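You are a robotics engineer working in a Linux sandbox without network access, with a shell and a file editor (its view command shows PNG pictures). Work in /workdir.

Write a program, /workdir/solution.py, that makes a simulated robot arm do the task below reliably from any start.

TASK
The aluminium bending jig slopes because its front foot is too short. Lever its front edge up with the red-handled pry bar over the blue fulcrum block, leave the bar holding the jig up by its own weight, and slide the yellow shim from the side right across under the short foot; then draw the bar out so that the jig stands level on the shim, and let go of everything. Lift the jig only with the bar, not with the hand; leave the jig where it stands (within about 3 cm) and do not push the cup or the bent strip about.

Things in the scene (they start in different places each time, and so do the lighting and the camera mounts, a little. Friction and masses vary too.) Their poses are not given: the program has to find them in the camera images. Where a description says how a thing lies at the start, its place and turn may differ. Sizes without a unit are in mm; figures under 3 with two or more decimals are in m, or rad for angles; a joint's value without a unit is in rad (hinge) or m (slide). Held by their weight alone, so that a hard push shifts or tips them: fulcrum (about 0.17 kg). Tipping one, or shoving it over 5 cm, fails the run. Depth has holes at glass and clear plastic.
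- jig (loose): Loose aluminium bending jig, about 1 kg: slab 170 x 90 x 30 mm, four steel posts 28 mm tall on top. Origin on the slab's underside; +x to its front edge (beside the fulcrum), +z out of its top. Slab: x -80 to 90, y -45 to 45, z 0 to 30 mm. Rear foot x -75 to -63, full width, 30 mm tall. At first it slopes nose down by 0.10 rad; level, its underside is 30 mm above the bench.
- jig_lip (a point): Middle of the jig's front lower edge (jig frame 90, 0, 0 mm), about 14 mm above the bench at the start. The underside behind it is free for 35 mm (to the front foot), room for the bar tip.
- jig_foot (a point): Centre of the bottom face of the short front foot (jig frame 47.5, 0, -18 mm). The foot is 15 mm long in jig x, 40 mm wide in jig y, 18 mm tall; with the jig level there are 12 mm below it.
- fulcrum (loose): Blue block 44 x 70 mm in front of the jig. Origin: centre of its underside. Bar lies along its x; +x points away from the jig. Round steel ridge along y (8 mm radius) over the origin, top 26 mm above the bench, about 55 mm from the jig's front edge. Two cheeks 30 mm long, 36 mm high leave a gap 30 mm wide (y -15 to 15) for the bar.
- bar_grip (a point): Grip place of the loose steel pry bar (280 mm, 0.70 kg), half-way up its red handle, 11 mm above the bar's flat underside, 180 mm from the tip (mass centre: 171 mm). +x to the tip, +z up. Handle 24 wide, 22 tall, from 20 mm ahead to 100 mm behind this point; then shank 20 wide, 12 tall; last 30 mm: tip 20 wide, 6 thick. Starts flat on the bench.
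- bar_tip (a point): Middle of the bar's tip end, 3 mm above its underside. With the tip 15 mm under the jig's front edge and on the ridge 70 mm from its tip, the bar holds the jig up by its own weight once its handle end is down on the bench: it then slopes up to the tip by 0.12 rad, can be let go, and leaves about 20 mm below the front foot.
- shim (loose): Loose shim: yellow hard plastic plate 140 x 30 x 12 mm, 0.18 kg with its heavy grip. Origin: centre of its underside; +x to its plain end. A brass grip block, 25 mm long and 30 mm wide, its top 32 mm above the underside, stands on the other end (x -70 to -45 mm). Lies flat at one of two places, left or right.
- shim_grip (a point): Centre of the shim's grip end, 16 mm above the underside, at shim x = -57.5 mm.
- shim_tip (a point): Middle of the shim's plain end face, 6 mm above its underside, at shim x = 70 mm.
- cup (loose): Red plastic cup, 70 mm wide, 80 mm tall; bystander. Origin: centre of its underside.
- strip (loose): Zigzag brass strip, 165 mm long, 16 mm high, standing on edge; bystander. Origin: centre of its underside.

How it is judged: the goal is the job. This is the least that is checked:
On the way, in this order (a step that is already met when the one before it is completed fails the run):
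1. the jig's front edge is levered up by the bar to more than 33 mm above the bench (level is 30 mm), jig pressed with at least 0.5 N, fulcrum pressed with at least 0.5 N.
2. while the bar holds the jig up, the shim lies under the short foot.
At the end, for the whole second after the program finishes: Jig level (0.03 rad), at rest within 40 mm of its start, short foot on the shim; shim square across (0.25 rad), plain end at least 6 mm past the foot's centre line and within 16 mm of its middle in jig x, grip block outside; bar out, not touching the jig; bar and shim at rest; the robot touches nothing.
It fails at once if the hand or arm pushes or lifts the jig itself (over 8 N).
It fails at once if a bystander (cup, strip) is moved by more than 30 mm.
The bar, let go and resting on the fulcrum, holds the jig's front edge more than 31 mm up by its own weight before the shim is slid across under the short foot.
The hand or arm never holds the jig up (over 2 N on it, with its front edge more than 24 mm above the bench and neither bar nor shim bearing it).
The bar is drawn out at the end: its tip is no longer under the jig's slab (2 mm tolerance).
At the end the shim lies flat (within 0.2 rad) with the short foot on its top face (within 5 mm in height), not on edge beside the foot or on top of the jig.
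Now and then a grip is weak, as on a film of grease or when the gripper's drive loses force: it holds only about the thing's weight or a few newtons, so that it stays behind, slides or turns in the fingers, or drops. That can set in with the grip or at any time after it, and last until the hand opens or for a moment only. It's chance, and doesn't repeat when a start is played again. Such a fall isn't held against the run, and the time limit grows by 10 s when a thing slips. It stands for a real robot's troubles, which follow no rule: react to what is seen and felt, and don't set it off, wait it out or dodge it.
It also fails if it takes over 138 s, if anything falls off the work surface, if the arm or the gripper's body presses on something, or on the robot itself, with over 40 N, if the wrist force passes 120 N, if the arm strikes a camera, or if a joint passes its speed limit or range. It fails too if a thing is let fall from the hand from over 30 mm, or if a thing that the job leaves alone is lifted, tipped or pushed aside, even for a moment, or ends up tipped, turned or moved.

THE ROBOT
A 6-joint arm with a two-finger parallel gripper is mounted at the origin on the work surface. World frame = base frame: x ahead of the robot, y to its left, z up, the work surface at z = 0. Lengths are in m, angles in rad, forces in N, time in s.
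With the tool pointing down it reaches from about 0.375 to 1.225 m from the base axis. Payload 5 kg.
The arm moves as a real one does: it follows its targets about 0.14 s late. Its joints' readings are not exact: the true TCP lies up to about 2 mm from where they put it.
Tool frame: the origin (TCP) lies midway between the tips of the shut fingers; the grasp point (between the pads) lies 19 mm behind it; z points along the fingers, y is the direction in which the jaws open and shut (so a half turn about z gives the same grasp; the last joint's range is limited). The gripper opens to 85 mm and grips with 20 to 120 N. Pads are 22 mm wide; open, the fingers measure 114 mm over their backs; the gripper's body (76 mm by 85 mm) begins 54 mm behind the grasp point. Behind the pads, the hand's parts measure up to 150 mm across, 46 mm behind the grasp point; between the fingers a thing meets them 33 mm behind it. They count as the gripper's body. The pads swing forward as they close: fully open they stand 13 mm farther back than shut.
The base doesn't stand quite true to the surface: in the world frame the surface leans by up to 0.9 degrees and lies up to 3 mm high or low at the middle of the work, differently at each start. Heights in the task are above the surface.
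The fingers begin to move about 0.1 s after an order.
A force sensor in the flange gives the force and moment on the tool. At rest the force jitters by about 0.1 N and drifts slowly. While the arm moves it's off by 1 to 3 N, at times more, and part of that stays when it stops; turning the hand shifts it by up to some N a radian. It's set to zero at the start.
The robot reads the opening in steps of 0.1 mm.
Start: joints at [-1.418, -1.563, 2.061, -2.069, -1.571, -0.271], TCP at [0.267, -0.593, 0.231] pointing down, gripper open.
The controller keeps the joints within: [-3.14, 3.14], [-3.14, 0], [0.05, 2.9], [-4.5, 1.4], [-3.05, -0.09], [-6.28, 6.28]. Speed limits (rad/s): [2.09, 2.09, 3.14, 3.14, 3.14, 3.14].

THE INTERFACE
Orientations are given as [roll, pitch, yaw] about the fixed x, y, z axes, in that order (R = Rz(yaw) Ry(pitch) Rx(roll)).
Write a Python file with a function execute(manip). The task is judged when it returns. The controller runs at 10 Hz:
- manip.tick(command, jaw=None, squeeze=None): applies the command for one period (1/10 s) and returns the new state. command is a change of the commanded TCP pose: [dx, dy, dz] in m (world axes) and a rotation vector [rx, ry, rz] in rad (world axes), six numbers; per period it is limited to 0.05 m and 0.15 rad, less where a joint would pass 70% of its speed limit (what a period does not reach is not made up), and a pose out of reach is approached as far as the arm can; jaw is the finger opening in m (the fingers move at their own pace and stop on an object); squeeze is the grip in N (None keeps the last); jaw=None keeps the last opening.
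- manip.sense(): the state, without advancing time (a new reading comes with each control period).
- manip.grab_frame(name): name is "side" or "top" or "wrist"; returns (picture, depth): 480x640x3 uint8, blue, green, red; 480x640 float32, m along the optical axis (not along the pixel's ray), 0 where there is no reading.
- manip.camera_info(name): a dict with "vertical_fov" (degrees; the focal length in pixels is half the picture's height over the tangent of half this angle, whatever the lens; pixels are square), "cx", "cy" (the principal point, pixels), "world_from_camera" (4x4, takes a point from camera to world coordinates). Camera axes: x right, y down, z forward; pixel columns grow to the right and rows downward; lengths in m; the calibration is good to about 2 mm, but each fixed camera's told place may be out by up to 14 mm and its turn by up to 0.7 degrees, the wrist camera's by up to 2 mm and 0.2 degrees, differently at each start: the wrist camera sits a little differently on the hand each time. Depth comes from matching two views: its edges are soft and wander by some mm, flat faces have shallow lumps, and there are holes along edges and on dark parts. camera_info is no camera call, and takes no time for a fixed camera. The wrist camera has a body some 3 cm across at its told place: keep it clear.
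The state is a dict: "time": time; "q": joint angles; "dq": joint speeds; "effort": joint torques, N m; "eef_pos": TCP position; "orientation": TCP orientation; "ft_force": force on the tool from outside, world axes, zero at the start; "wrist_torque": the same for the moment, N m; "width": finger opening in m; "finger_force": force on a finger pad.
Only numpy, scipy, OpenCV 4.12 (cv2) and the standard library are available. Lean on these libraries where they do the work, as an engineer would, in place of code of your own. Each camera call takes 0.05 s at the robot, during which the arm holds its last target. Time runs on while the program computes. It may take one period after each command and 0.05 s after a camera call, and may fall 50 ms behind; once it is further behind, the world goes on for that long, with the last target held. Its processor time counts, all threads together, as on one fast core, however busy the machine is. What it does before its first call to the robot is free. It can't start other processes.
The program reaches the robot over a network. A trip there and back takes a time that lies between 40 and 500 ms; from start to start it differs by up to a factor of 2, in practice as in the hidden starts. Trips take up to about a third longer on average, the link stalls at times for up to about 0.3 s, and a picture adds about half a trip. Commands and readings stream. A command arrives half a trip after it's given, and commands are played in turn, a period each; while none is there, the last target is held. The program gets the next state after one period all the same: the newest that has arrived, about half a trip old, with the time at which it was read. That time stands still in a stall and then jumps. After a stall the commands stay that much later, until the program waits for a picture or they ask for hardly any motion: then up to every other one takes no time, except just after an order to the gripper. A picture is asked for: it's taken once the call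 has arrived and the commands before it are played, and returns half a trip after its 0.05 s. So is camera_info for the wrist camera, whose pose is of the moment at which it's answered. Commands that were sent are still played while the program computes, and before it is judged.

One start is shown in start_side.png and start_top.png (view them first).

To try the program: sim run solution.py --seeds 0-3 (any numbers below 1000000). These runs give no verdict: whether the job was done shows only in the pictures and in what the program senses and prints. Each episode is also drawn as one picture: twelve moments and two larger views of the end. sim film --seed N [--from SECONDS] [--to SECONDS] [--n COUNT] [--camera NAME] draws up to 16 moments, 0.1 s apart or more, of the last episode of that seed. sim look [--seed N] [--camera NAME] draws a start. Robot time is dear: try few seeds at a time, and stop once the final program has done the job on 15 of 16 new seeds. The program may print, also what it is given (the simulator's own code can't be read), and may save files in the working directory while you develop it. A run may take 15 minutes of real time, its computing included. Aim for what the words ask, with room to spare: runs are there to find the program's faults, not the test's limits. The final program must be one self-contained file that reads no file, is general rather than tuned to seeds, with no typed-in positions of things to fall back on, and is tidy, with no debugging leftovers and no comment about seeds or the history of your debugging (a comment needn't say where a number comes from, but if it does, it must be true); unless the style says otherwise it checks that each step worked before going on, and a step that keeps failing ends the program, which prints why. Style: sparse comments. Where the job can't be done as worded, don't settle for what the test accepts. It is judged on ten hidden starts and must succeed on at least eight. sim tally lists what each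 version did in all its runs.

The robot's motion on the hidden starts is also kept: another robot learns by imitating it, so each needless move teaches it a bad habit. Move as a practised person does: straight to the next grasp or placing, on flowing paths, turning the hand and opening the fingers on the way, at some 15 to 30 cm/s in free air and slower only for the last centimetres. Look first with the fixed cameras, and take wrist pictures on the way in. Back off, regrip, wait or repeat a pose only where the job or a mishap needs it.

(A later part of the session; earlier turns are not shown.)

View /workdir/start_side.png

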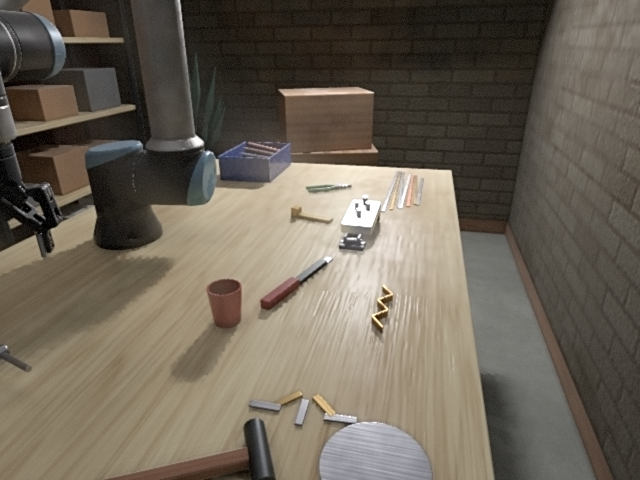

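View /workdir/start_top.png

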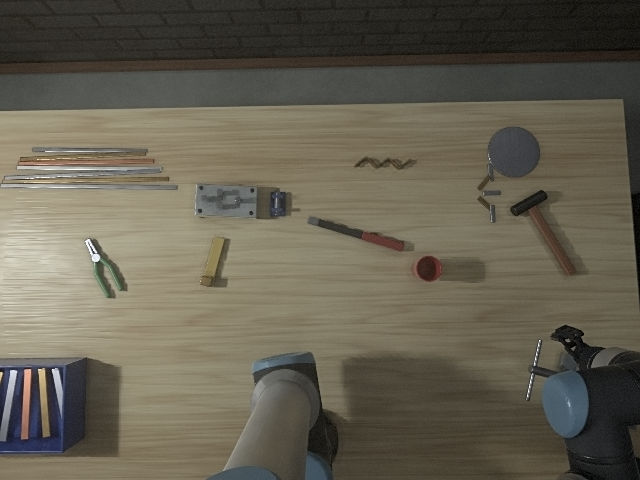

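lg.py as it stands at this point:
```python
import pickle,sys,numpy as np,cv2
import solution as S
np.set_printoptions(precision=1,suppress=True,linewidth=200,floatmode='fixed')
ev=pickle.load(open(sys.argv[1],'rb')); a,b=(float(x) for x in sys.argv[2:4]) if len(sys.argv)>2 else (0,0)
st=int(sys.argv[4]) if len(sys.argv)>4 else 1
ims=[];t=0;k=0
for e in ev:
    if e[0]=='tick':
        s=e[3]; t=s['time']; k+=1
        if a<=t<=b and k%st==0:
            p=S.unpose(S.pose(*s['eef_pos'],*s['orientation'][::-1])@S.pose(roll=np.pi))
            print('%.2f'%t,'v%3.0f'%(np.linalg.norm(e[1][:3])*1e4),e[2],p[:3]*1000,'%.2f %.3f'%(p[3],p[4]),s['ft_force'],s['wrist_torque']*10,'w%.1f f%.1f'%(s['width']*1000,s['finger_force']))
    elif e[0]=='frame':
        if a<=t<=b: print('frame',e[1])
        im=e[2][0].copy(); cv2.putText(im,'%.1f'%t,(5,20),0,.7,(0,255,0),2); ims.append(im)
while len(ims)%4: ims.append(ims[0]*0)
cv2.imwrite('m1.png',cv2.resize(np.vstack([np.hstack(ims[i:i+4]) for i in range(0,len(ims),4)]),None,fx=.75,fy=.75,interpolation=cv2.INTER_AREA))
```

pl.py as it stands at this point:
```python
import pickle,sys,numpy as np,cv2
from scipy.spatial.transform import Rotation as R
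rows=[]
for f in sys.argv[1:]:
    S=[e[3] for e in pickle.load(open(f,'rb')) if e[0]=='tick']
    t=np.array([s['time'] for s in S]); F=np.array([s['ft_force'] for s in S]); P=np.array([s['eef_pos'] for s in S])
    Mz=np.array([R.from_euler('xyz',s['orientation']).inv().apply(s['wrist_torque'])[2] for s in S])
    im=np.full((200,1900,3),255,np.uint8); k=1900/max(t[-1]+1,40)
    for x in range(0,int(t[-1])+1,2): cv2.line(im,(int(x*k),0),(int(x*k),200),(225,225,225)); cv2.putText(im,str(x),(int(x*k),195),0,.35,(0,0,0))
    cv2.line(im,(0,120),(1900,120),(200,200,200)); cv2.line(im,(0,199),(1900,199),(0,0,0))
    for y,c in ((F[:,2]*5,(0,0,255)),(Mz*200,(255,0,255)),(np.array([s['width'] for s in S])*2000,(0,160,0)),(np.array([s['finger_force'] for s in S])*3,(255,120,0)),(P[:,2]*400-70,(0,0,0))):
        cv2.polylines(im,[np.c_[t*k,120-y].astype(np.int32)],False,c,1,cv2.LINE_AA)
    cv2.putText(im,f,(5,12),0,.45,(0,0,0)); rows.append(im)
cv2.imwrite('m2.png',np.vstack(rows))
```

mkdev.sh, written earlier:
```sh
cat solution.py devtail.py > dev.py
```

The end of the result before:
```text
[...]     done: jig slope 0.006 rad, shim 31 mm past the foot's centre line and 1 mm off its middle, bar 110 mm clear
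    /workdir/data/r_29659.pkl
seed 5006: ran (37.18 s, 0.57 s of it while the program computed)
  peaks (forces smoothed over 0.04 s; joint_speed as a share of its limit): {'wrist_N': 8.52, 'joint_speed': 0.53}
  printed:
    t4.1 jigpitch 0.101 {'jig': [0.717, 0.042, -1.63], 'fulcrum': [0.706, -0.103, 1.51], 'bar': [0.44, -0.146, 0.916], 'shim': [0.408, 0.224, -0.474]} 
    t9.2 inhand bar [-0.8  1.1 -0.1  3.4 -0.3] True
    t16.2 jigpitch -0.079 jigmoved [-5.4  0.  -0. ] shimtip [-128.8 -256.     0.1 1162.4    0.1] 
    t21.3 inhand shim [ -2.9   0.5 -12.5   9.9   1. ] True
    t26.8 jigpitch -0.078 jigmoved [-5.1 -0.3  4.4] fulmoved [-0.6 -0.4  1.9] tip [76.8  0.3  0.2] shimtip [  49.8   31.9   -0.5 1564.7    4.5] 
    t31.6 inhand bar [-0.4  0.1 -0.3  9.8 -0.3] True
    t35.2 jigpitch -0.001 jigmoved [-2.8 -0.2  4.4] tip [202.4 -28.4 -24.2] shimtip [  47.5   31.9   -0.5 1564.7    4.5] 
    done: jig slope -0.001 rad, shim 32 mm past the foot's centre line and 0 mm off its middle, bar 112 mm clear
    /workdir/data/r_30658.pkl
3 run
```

```bash
cd /workdir; python3 lg.py data/r_30658.pkl 17.8 19.6 | cut -c1-110; echo; python3 lg.py data/r_27180.pkl 20.3 22 | cut -c1-110; echo;  python3 lg.py data/r_31656.pkl 7.5 9.3 | cut -c1-110; python3 pl.py data/r_{30658,27180,31656}.pkl
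```

View /workdir/m2.png

```text
17.93 v  5 0.052 [354.9 248.6  33.4] -0.47 -0.007 [ 1.8 -0.6  0.4] [0.0 0.4 0.2] w52.1 f0.0
18.00 v  0 0.0 [354.9 248.6  23.3] -0.47 -0.007 [ 1.9 -1.0  0.3] [-0.1  0.5  0.2] w52.1 f0.0
18.10 v  0 0.0 [354.9 248.6  13.0] -0.47 -0.007 [ 1.2 -1.3 -0.0] [-0.0  0.5  0.3] w52.1 f0.0
18.23 v  0 0.0 [354.8 248.5   4.4] -0.47 -0.007 [1.9 0.6 0.2] [-0.2  0.6  0.4] w52.1 f0.0
18.29 v  0 0.0 [354.8 248.5   2.3] -0.47 -0.007 [ 1.5  0.9 -0.2] [-0.1  0.4  0.4] w52.1 f0.0
18.39 v  0 0.0 [354.8 248.6   0.5] -0.47 -0.007 [1.5 0.2 0.1] [-0.2  0.5  0.3] w52.1 f0.0
18.52 v 17 None [354.9 248.6  -0.1] -0.47 -0.007 [ 1.2 -0.1  0.2] [-0.2  0.5  0.3] w37.5 f0.0
18.54 v 45 None [354.9 248.6  -0.1] -0.47 -0.007 [ 1.4 -0.1  0.0] [-0.0  0.4  0.3] w35.1 f0.0
18.64 v 66 None [355.1 248.6  -0.1] -0.47 -0.007 [-0.2 -0.3  4.9] [-0.4  4.6  0.3] w29.6 f26.7
18.75 v107 None [355.1 248.6  -0.1] -0.47 -0.007 [-0.2 -0.5  5.5] [-0.5  4.8  0.3] w29.6 f26.8
18.91 v151 None [354.9 248.6   0.0] -0.47 -0.007 [ 1.7 -0.2 -1.5] [0.2 0.1 0.4] w29.7 f13.5
19.00 v198 None [354.8 248.5   1.2] -0.47 -0.007 [ 2.0  0.0 -1.3] [0.5 0.2 0.5] w29.7 f12.7
19.12 v220 None [355.1 248.0   5.1] -0.47 -0.007 [ 1.1  0.5 -1.7] [1.3 0.8 0.5] w29.7 f11.1
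19.22 v220 None [357.1 245.0   9.9] -0.46 -0.007 [ 1.0  1.6 -0.5] [1.7 1.2 0.4] w29.7 f9.5
19.28 v220 None [359.7 241.0  13.2] -0.45 -0.007 [ 0.6  0.6 -1.6] [1.0 1.5 0.2] w29.2 f32.9
19.39 v220 None [366.7 230.6  18.1] -0.44 -0.007 [ 0.0  0.5 -2.1] [1.5 1.4 0.2] w29.2 f32.9
19.49 v220 None [376.2 216.6  20.7] -0.41 -0.007 [-0.9  1.2 -2.9] [1.0 1.0 0.1] w29.2 f32.9
19.58 v220 None [386.5 201.3  21.6] -0.38 -0.008 [ 1.1  1.1 -3.2] [0.4 0.7 0.2] w29.2 f32.9

20.32 v  0 0.0 [390.3 321.8  32.8] -0.11 0.006 [-0.4  3.9  0.5] [1.2 0.3 0.1] w52.1 f0.0
20.47 v  0 0.0 [390.1 321.8  18.2] -0.11 0.006 [-1.1  2.5 -0.7] [ 1.1  0.2 -0.0] w52.1 f0.0
20.62 v  0 0.0 [390.0 321.9   9.9] -0.11 0.006 [-0.5  3.6  0.3] [1.2 0.2 0.1] w52.1 f0.0
20.72 v  0 0.0 [390.0 321.8   7.7] -0.11 0.006 [-0.6  2.3 -0.1] [0.8 0.2 0.1] w52.1 f0.0
20.79 v 17 None [390.0 321.9   7.1] -0.11 0.006 [-0.6  2.5 -0.2] [0.9 0.2 0.1] w48.5 f0.0
20.89 v 45 None [390.0 321.9   6.8] -0.11 0.006 [-0.6  2.9 -0.0] [0.9 0.1 0.0] w33.7 f0.0
20.92 v 66 None [390.1 321.9   6.8] -0.11 0.006 [-0.7  5.2  2.3] [11.2 -0.1  0.5] w30.0 f2.8
21.02 v107 None [390.2 322.0   6.9] -0.11 0.005 [-1.3  2.6  3.7] [ 1.3  2.1 -0.0] w29.6 f26.1
21.20 v151 None [390.2 321.9   6.9] -0.11 0.005 [-0.3  2.8 -0.4] [ 1.6 -0.7 -0.0] w29.9 f7.9
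21.27 v198 None [390.0 321.9   7.2] -0.11 0.006 [-0.8  3.1 -0.7] [ 2.0 -0.0  0.1] w29.9 f4.6
21.38 v220 None [390.0 321.8   9.0] -0.11 0.006 [-0.3  3.4 -0.6] [2.1 0.0 0.1] w29.9 f4.3
21.50 v220 None [390.6 320.2  14.0] -0.11 0.005 [-1.2  4.2 -1.1] [3.2 0.5 0.2] w29.9 f3.6
21.60 v220 None [392.4 315.2  19.0] -0.11 0.005 [-1.3  3.8 -0.2] [3.0 0.7 0.3] w29.9 f3.0
21.71 v220 None [396.0 304.5  23.9] -0.11 0.005 [-0.7  4.1 -1.8] [2.5 1.1 0.0] w29.0 f32.4
21.81 v220 None [401.2 289.6  26.9] -0.11 0.004 [-1.9  3.7 -1.7] [1.9 1.2 0.4] w29.0 f32.4
21.91 v220 None [407.5 271.0  28.0] -0.10 0.004 [-0.5  3.4 -1.4] [ 1.4  0.5 -0.0] w29.0 f32.4
21.96 v220 None [411.0 261.0  28.2] -0.10 0.004 [-2.0  2.2 -1.7] [0.8 0.9 0.5] w29.0 f32.4

7.52 v  0 0.0 [535.2 -74.1  17.7] 1.76 -0.002 [-6.6  1.3  0.9] [-0.2  0.6 -1.5] w52.1 f0.0
7.55 v 17 None [535.2 -74.1  15.0] 1.76 -0.001 [-6.3  1.2 -0.0] [-0.1  0.5 -1.5] w52.1 f0.0
7.62 v 46 None [535.1 -74.1  10.3] 1.76 -0.001 [-7.3  0.7  0.0] [-0.1  0.5 -1.5] w52.1 f0.0
7.72 v 74 None [535.1 -74.1   6.4] 1.76 -0.001 [-6.6  0.8  0.6] [-0.2  0.5 -1.4] w52.1 f0.0
7.92 v103 None [535.2 -74.1   4.5] 1.76 -0.001 [-6.2  0.5  0.8] [-0.2  0.4 -1.3] w38.8 f0.0
8.03 v110 None [535.4 -74.2   4.5] 1.76 -0.000 [-8.5  1.0  8.5] [-0.8 12.5 -1.3] w23.8 f3.9
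8.13 v109 None [535.5 -74.3   4.6] 1.76 -0.000 [-6.7  1.2  7.1] [ 2.0  2.7 -1.2] w23.4 f25.3
8.23 v134 None [535.5 -74.3   4.6] 1.76 -0.000 [-6.6  1.3  7.1] [ 2.0  2.7 -1.2] w23.4 f25.3
8.28 v168 None [535.5 -74.3   4.6] 1.76 -0.000 [-4.5  0.3  2.3] [-0.4 -3.3 -1.1] w23.4 f24.7
8.28 v196 None [535.5 -74.3   4.6] 1.76 -0.000 [-4.5  0.3  2.3] [-0.4 -3.3 -1.1] w23.4 f24.7
8.34 v170 None [535.2 -74.1   4.7] 1.76 -0.001 [-6.0  0.7 -6.2] [-0.3  0.5 -1.2] w23.4 f24.8
8.44 v124 None [534.7 -73.9   6.2] 1.76 -0.001 [-5.6  0.7 -6.2] [ 0.1  0.6 -1.4] w23.4 f24.9
8.71 v 72 None [534.9 -74.1  23.8] 1.76 -0.001 [-6.1  0.6 -6.7] [ 0.7  0.7 -1.4] w23.4 f24.9
8.77 v 20 None [535.2 -74.7  29.7] 1.76 -0.001 [-5.7  1.7 -6.5] [ 1.5  0.9 -1.3] w23.4 f24.9
8.79 v  0 None [535.5 -75.2  32.2] 1.76 -0.001 [-6.2  1.3 -6.2] [ 1.8  1.2 -1.3] w23.4 f24.9
8.89 v  0 None [537.7 -79.5  41.3] 1.75 0.000 [-6.6  0.7 -6.0] [ 1.3  1.9 -1.4] w23.4 f24.9
8.99 v  0 None [542.7 -86.9  49.0] 1.74 0.008 [-8.2  1.0 -6.1] [ 1.0  2.3 -1.4] w23.4 f24.9
9.17 v  0 None [ 560.6 -104.2   60.8] 1.66 0.054 [-6.8  0.0 -6.1] [ 1.4  1.5 -1.5] w23.4 f24.8
frame wrist
```

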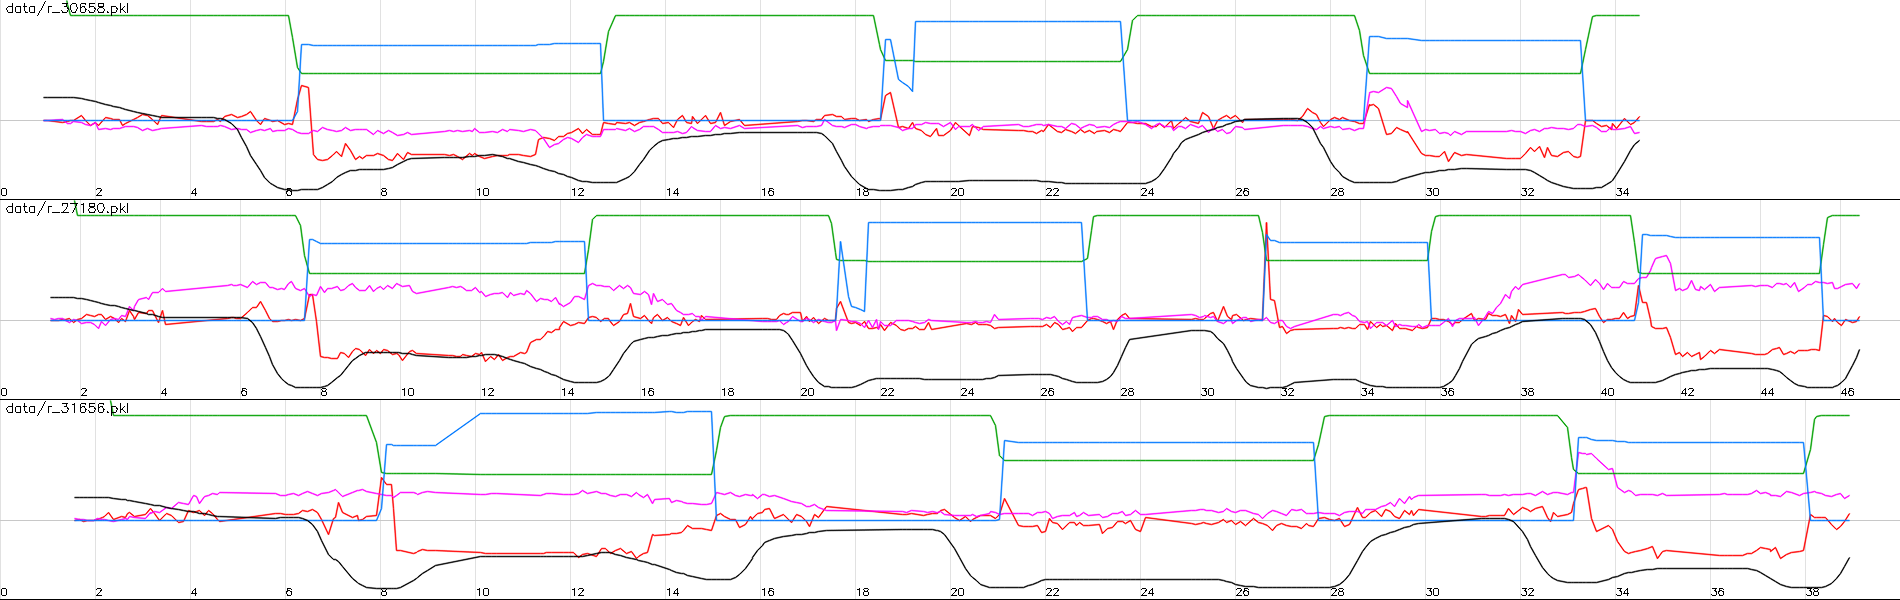

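```bash
cd /workdir; sim run solution.py --seeds 7000-7007 | grep -v -e drawn -e printed | cut -c1-170
```

```text
seed 7000: ran (39.14 s, 0.44 s of it while the program computed)
  peaks (forces smoothed over 0.04 s; joint_speed as a share of its limit): {'wrist_N': 8.1, 'joint_speed': 0.38}
    done: jig slope -0.000 rad, shim 32 mm past the foot's centre line and 1 mm off its middle, bar 111 mm clear
seed 7001: ran (37.99 s, 0.6 s of it while the program computed)
  peaks (forces smoothed over 0.04 s; joint_speed as a share of its limit): {'wrist_N': 7.54, 'joint_speed': 0.48}
    done: jig slope 0.000 rad, shim 34 mm past the foot's centre line and 8 mm off its middle, bar 113 mm clear
seed 7002: ran (39.75 s, 0.54 s of it while the program computed)
  peaks (forces smoothed over 0.04 s; joint_speed as a share of its limit): {'wrist_N': 7.4, 'joint_speed': 0.48}
    done: jig slope -0.001 rad, shim 31 mm past the foot's centre line and 3 mm off its middle, bar 96 mm clear
seed 7003: ran (37.34 s, 0.4 s of it while the program computed)
  peaks (forces smoothed over 0.04 s; joint_speed as a share of its limit): {'wrist_N': 7.51, 'joint_speed': 0.49}
    done: jig slope 0.003 rad, shim 30 mm past the foot's centre line and 2 mm off its middle, bar 100 mm clear
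seed 7004: ran (37.98 s, 0.41 s of it while the program computed)
  peaks (forces smoothed over 0.04 s; joint_speed as a share of its limit): {'wrist_N': 9.79, 'joint_speed': 0.55}
    done: jig slope -0.004 rad, shim 32 mm past the foot's centre line and 1 mm off its middle, bar 111 mm clear
seed 7005: ran (42.25 s, 0.51 s of it while the program computed)
  peaks (forces smoothed over 0.04 s; joint_speed as a share of its limit): {'wrist_N': 7.8, 'joint_speed': 0.5}
    done: jig slope -0.002 rad, shim 32 mm past the foot's centre line and 0 mm off its middle, bar 111 mm clear
seed 7006: ran (37.06 s, 0.55 s of it while the program computed)
  peaks (forces smoothed over 0.04 s; joint_speed as a share of its limit): {'wrist_N': 7.58, 'joint_speed': 0.53}
    done: jig slope -0.004 rad, shim 31 mm past the foot's centre line and 2 mm off its middle, bar 111 mm clear
seed 7007: ran (38.41 s, 0.65 s of it while the program computed)
  peaks (forces smoothed over 0.04 s; joint_speed as a share of its limit): {'wrist_N': 7.87, 'joint_speed': 0.5}
    done: jig slope -0.004 rad, shim 33 mm past the foot's centre line and 3 mm off its middle, bar 110 mm clear
8 run
```

```bash
cd /workdir; sim run solution.py --seeds 7008-7015 | grep -v -e drawn -e printed | cut -c1-170; sim tally | tail -3; python3 - <<'E'
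import cv2,glob,numpy as np
o=[]
for s in range(7000,7016):
    im=cv2.imread(sorted(glob.glob('pics/film_*_%d.png'%s))[-1]); t=cv2.resize(im[675:,600:][110:310,130:490],(480,266),interpolation=cv2.INTER_CUBIC); cv2.putText(t,str(s),(4,16),0,.5,(0,0,255),2); o.append(t)
cv2.imwrite('m1.png',np.vstack([np.hstack(o[i:i+4]) for i in range(0,16,4)]))
E
```

View /workdir/m1.png

```text
seed 7008: ran (36.93 s, 0.49 s of it while the program computed)
  peaks (forces smoothed over 0.04 s; joint_speed as a share of its limit): {'wrist_N': 8.27, 'joint_speed': 0.52}
    done: jig slope -0.004 rad, shim 30 mm past the foot's centre line and 0 mm off its middle, bar 99 mm clear
seed 7009: ran (49.2 s, 0.6 s of it while the program computed)
  peaks (forces smoothed over 0.04 s; joint_speed as a share of its limit): {'wrist_N': 7.52, 'joint_speed': 0.53}
    slide_shim: the grip on the shim did not hold
    done: jig slope -0.005 rad, shim 31 mm past the foot's centre line and 0 mm off its middle, bar 111 mm clear
seed 7010: ran (39.54 s, 0.61 s of it while the program computed)
  peaks (forces smoothed over 0.04 s; joint_speed as a share of its limit): {'wrist_N': 7.68, 'joint_speed': 0.48}
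    done: jig slope -0.001 rad, shim 29 mm past the foot's centre line and 1 mm off its middle, bar 111 mm clear
seed 7011: ran (40.0 s, 0.47 s of it while the program computed)
  peaks (forces smoothed over 0.04 s; joint_speed as a share of its limit): {'wrist_N': 7.56, 'joint_speed': 0.5}
    done: jig slope 0.003 rad, shim 31 mm past the foot's centre line and 3 mm off its middle, bar 111 mm clear
seed 7012: ran (44.39 s, 0.46 s of it while the program computed)
  peaks (forces smoothed over 0.04 s; joint_speed as a share of its limit): {'wrist_N': 7.55, 'joint_speed': 0.51}
    lever_up: the bar slipped out of the fingers
    done: jig slope -0.004 rad, shim 30 mm past the foot's centre line and 2 mm off its middle, bar 103 mm clear
seed 7013: ran (43.65 s, 0.72 s of it while the program computed)
  peaks (forces smoothed over 0.04 s; joint_speed as a share of its limit): {'wrist_N': 7.54, 'joint_speed': 0.48}
    draw_out: the bar slipped out of the fingers
    done: jig slope 0.002 rad, shim 32 mm past the foot's centre line and 4 mm off its middle, bar 115 mm clear
seed 7014: ran (38.96 s, 0.58 s of it while the program computed)
  peaks (forces smoothed over 0.04 s; joint_speed as a share of its limit): {'wrist_N': 7.49, 'joint_speed': 0.53}
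    done: jig slope -0.001 rad, shim 32 mm past the foot's centre line and 2 mm off its middle, bar 111 mm clear
seed 7015: ran (43.17 s, 0.55 s of it while the program computed)
  peaks (forces smoothed over 0.04 s; joint_speed as a share of its limit): {'wrist_N': 7.71, 'joint_speed': 0.52}
    lever_up: the bar slipped out of the fingers
    done: jig slope -0.004 rad, shim 30 mm past the foot's centre line and 1 mm off its middle, bar 110 mm clear
8 run
version 12, dev.py: 1 runs, on seeds 5003; peak wrist force 9 N, highest fall 16 mm, largest shift of a thing to be left alone 16 mm
version 13, dev.py: 3 runs, on seeds 5000,5003,5006; peak wrist force 9 N, highest fall 0 mm, largest shift of a thing to be left alone 16 mm
version 14, solution.py as it stands: 16 runs, on seeds 7000-7015; peak wrist force 10 N, highest fall 0 mm, largest shift of a thing to be left alone 17 mm
```

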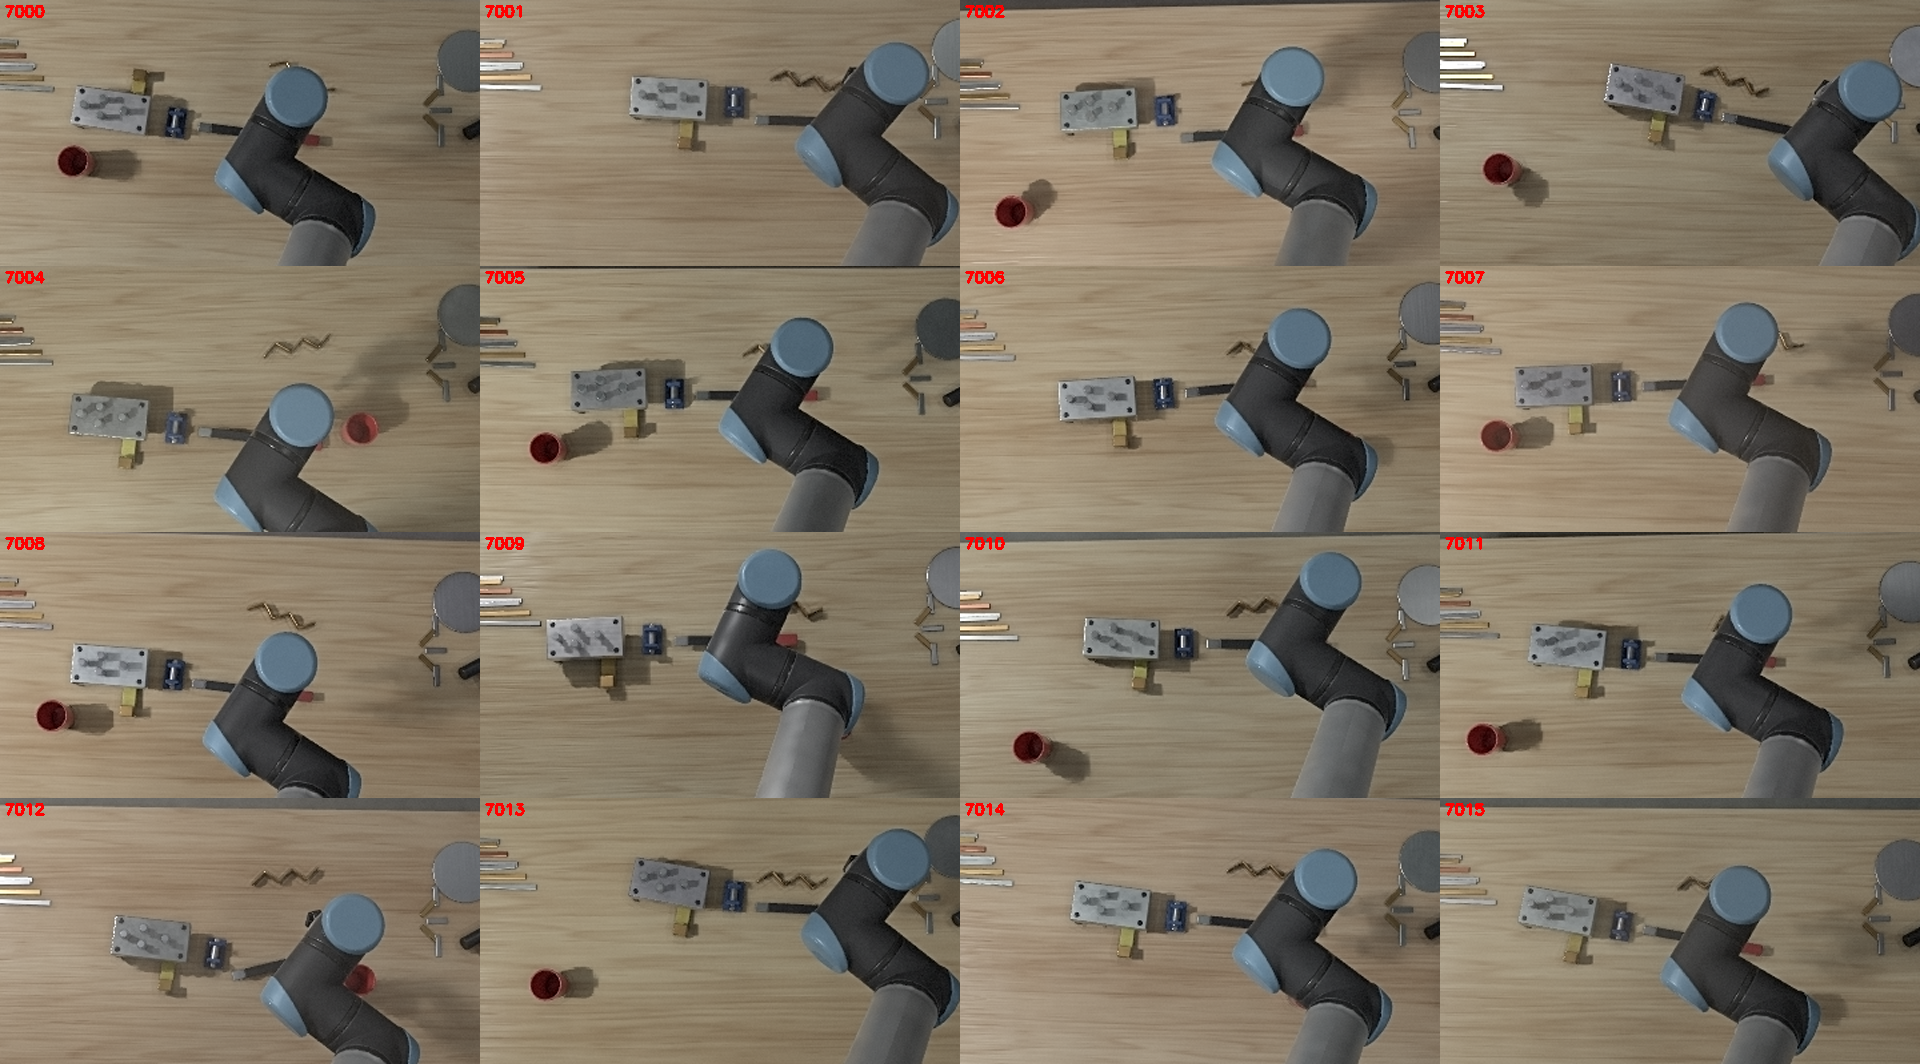

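```bash
cd /workdir; cp $(ls pics/film_*_7000.png | tail -1) m2.png; grep -n -e '#' -e 'print(' -e 'open(' -e '^import' -e '^from' solution.py; wc -l solution.py; mkdir -p dev_files; mv a1.py by.py cap.py cap2.py cl.py dev.py devtail.py df.py ed.py ih.py inj.py lay.py lg.py mkdev.sh pl.py rep.py rp.py st.py t1.py viz.py data m1.png dev_files/; ls
```

View /workdir/m2.png

```text
6:from collections import Counter, deque
7:from itertools import product
9:import cv2
10:import numpy as np
11:from numpy.linalg import inv, norm
12:from scipy.ndimage import uniform_filter1d
13:from scipy.optimize import least_squares
14:from scipy.spatial.transform import Rotation
18:# Boxes as (x0, x1, y0, y1, z0, z1). The bar's origin is on its underside, by its mass centre.
33:# How far a held thing may slide along, slide down and turn before it is gripped anew.
247:            # Depth edges wander, so a pixel counts for less where the depth is steep.
306:            # A level slab looks the same from both ends.
372:        # Turn the short way, unless that would wind the last joint out of its range.
416:        # The controller does not make up for a command that it had to cut short.
491:        # The thin strip reads too low in depth.
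736:        # Making up for a long slide would take the hand itself against the jig.
746:            print(f"the {self.arm.held} shifted in the fingers")
760:        # A thing that has slid down in the fingers would otherwise be rammed into the bench.
808:            print("no clear line for the bar: its handle may rest on something low")
872:        print(f"done: jig slope {pitch:.3f} rad, shim {past:.0f} mm past the foot's centre line and "
885:                print(f"not ready for {step.__name__}: next comes {self.next_step().__name__}")
891:                print(f"{step.__name__}: {mishap}")
905:        print("stopped:", failure)
905 solution.py
dev_files
m2.png
pics
solution.py
start_side.png
start_top.png
```

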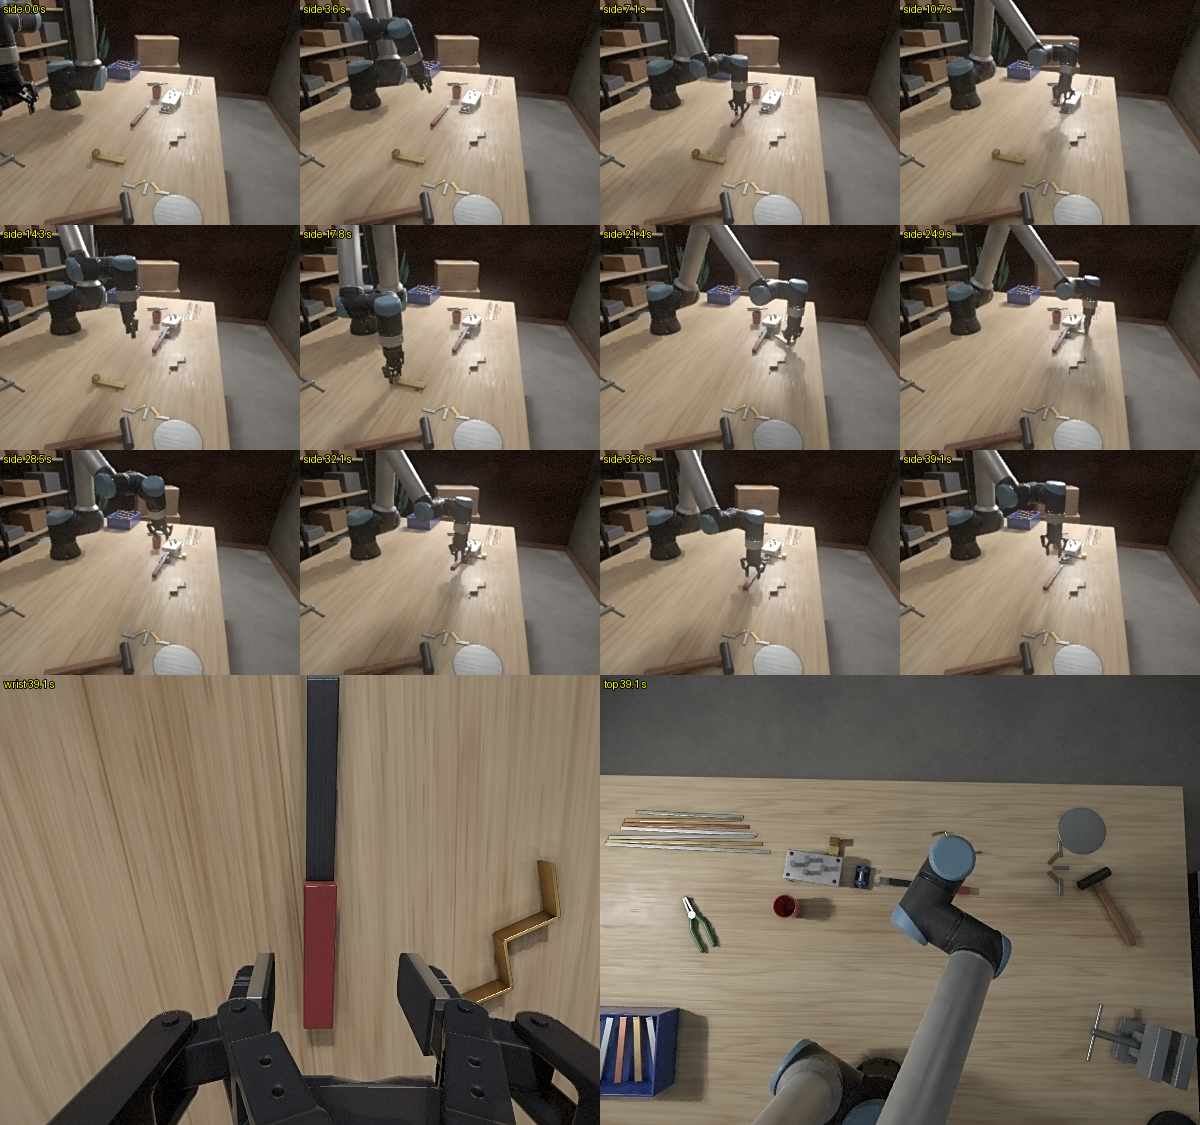

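```bash
cd /workdir; rm -f m2.png; sim tally | tail -1
```

```text
version 14, solution.py as it stands: 16 runs, on seeds 7000-7015; peak wrist force 10 N, highest fall 0 mm, largest shift of a thing to be left alone 17 mm
```

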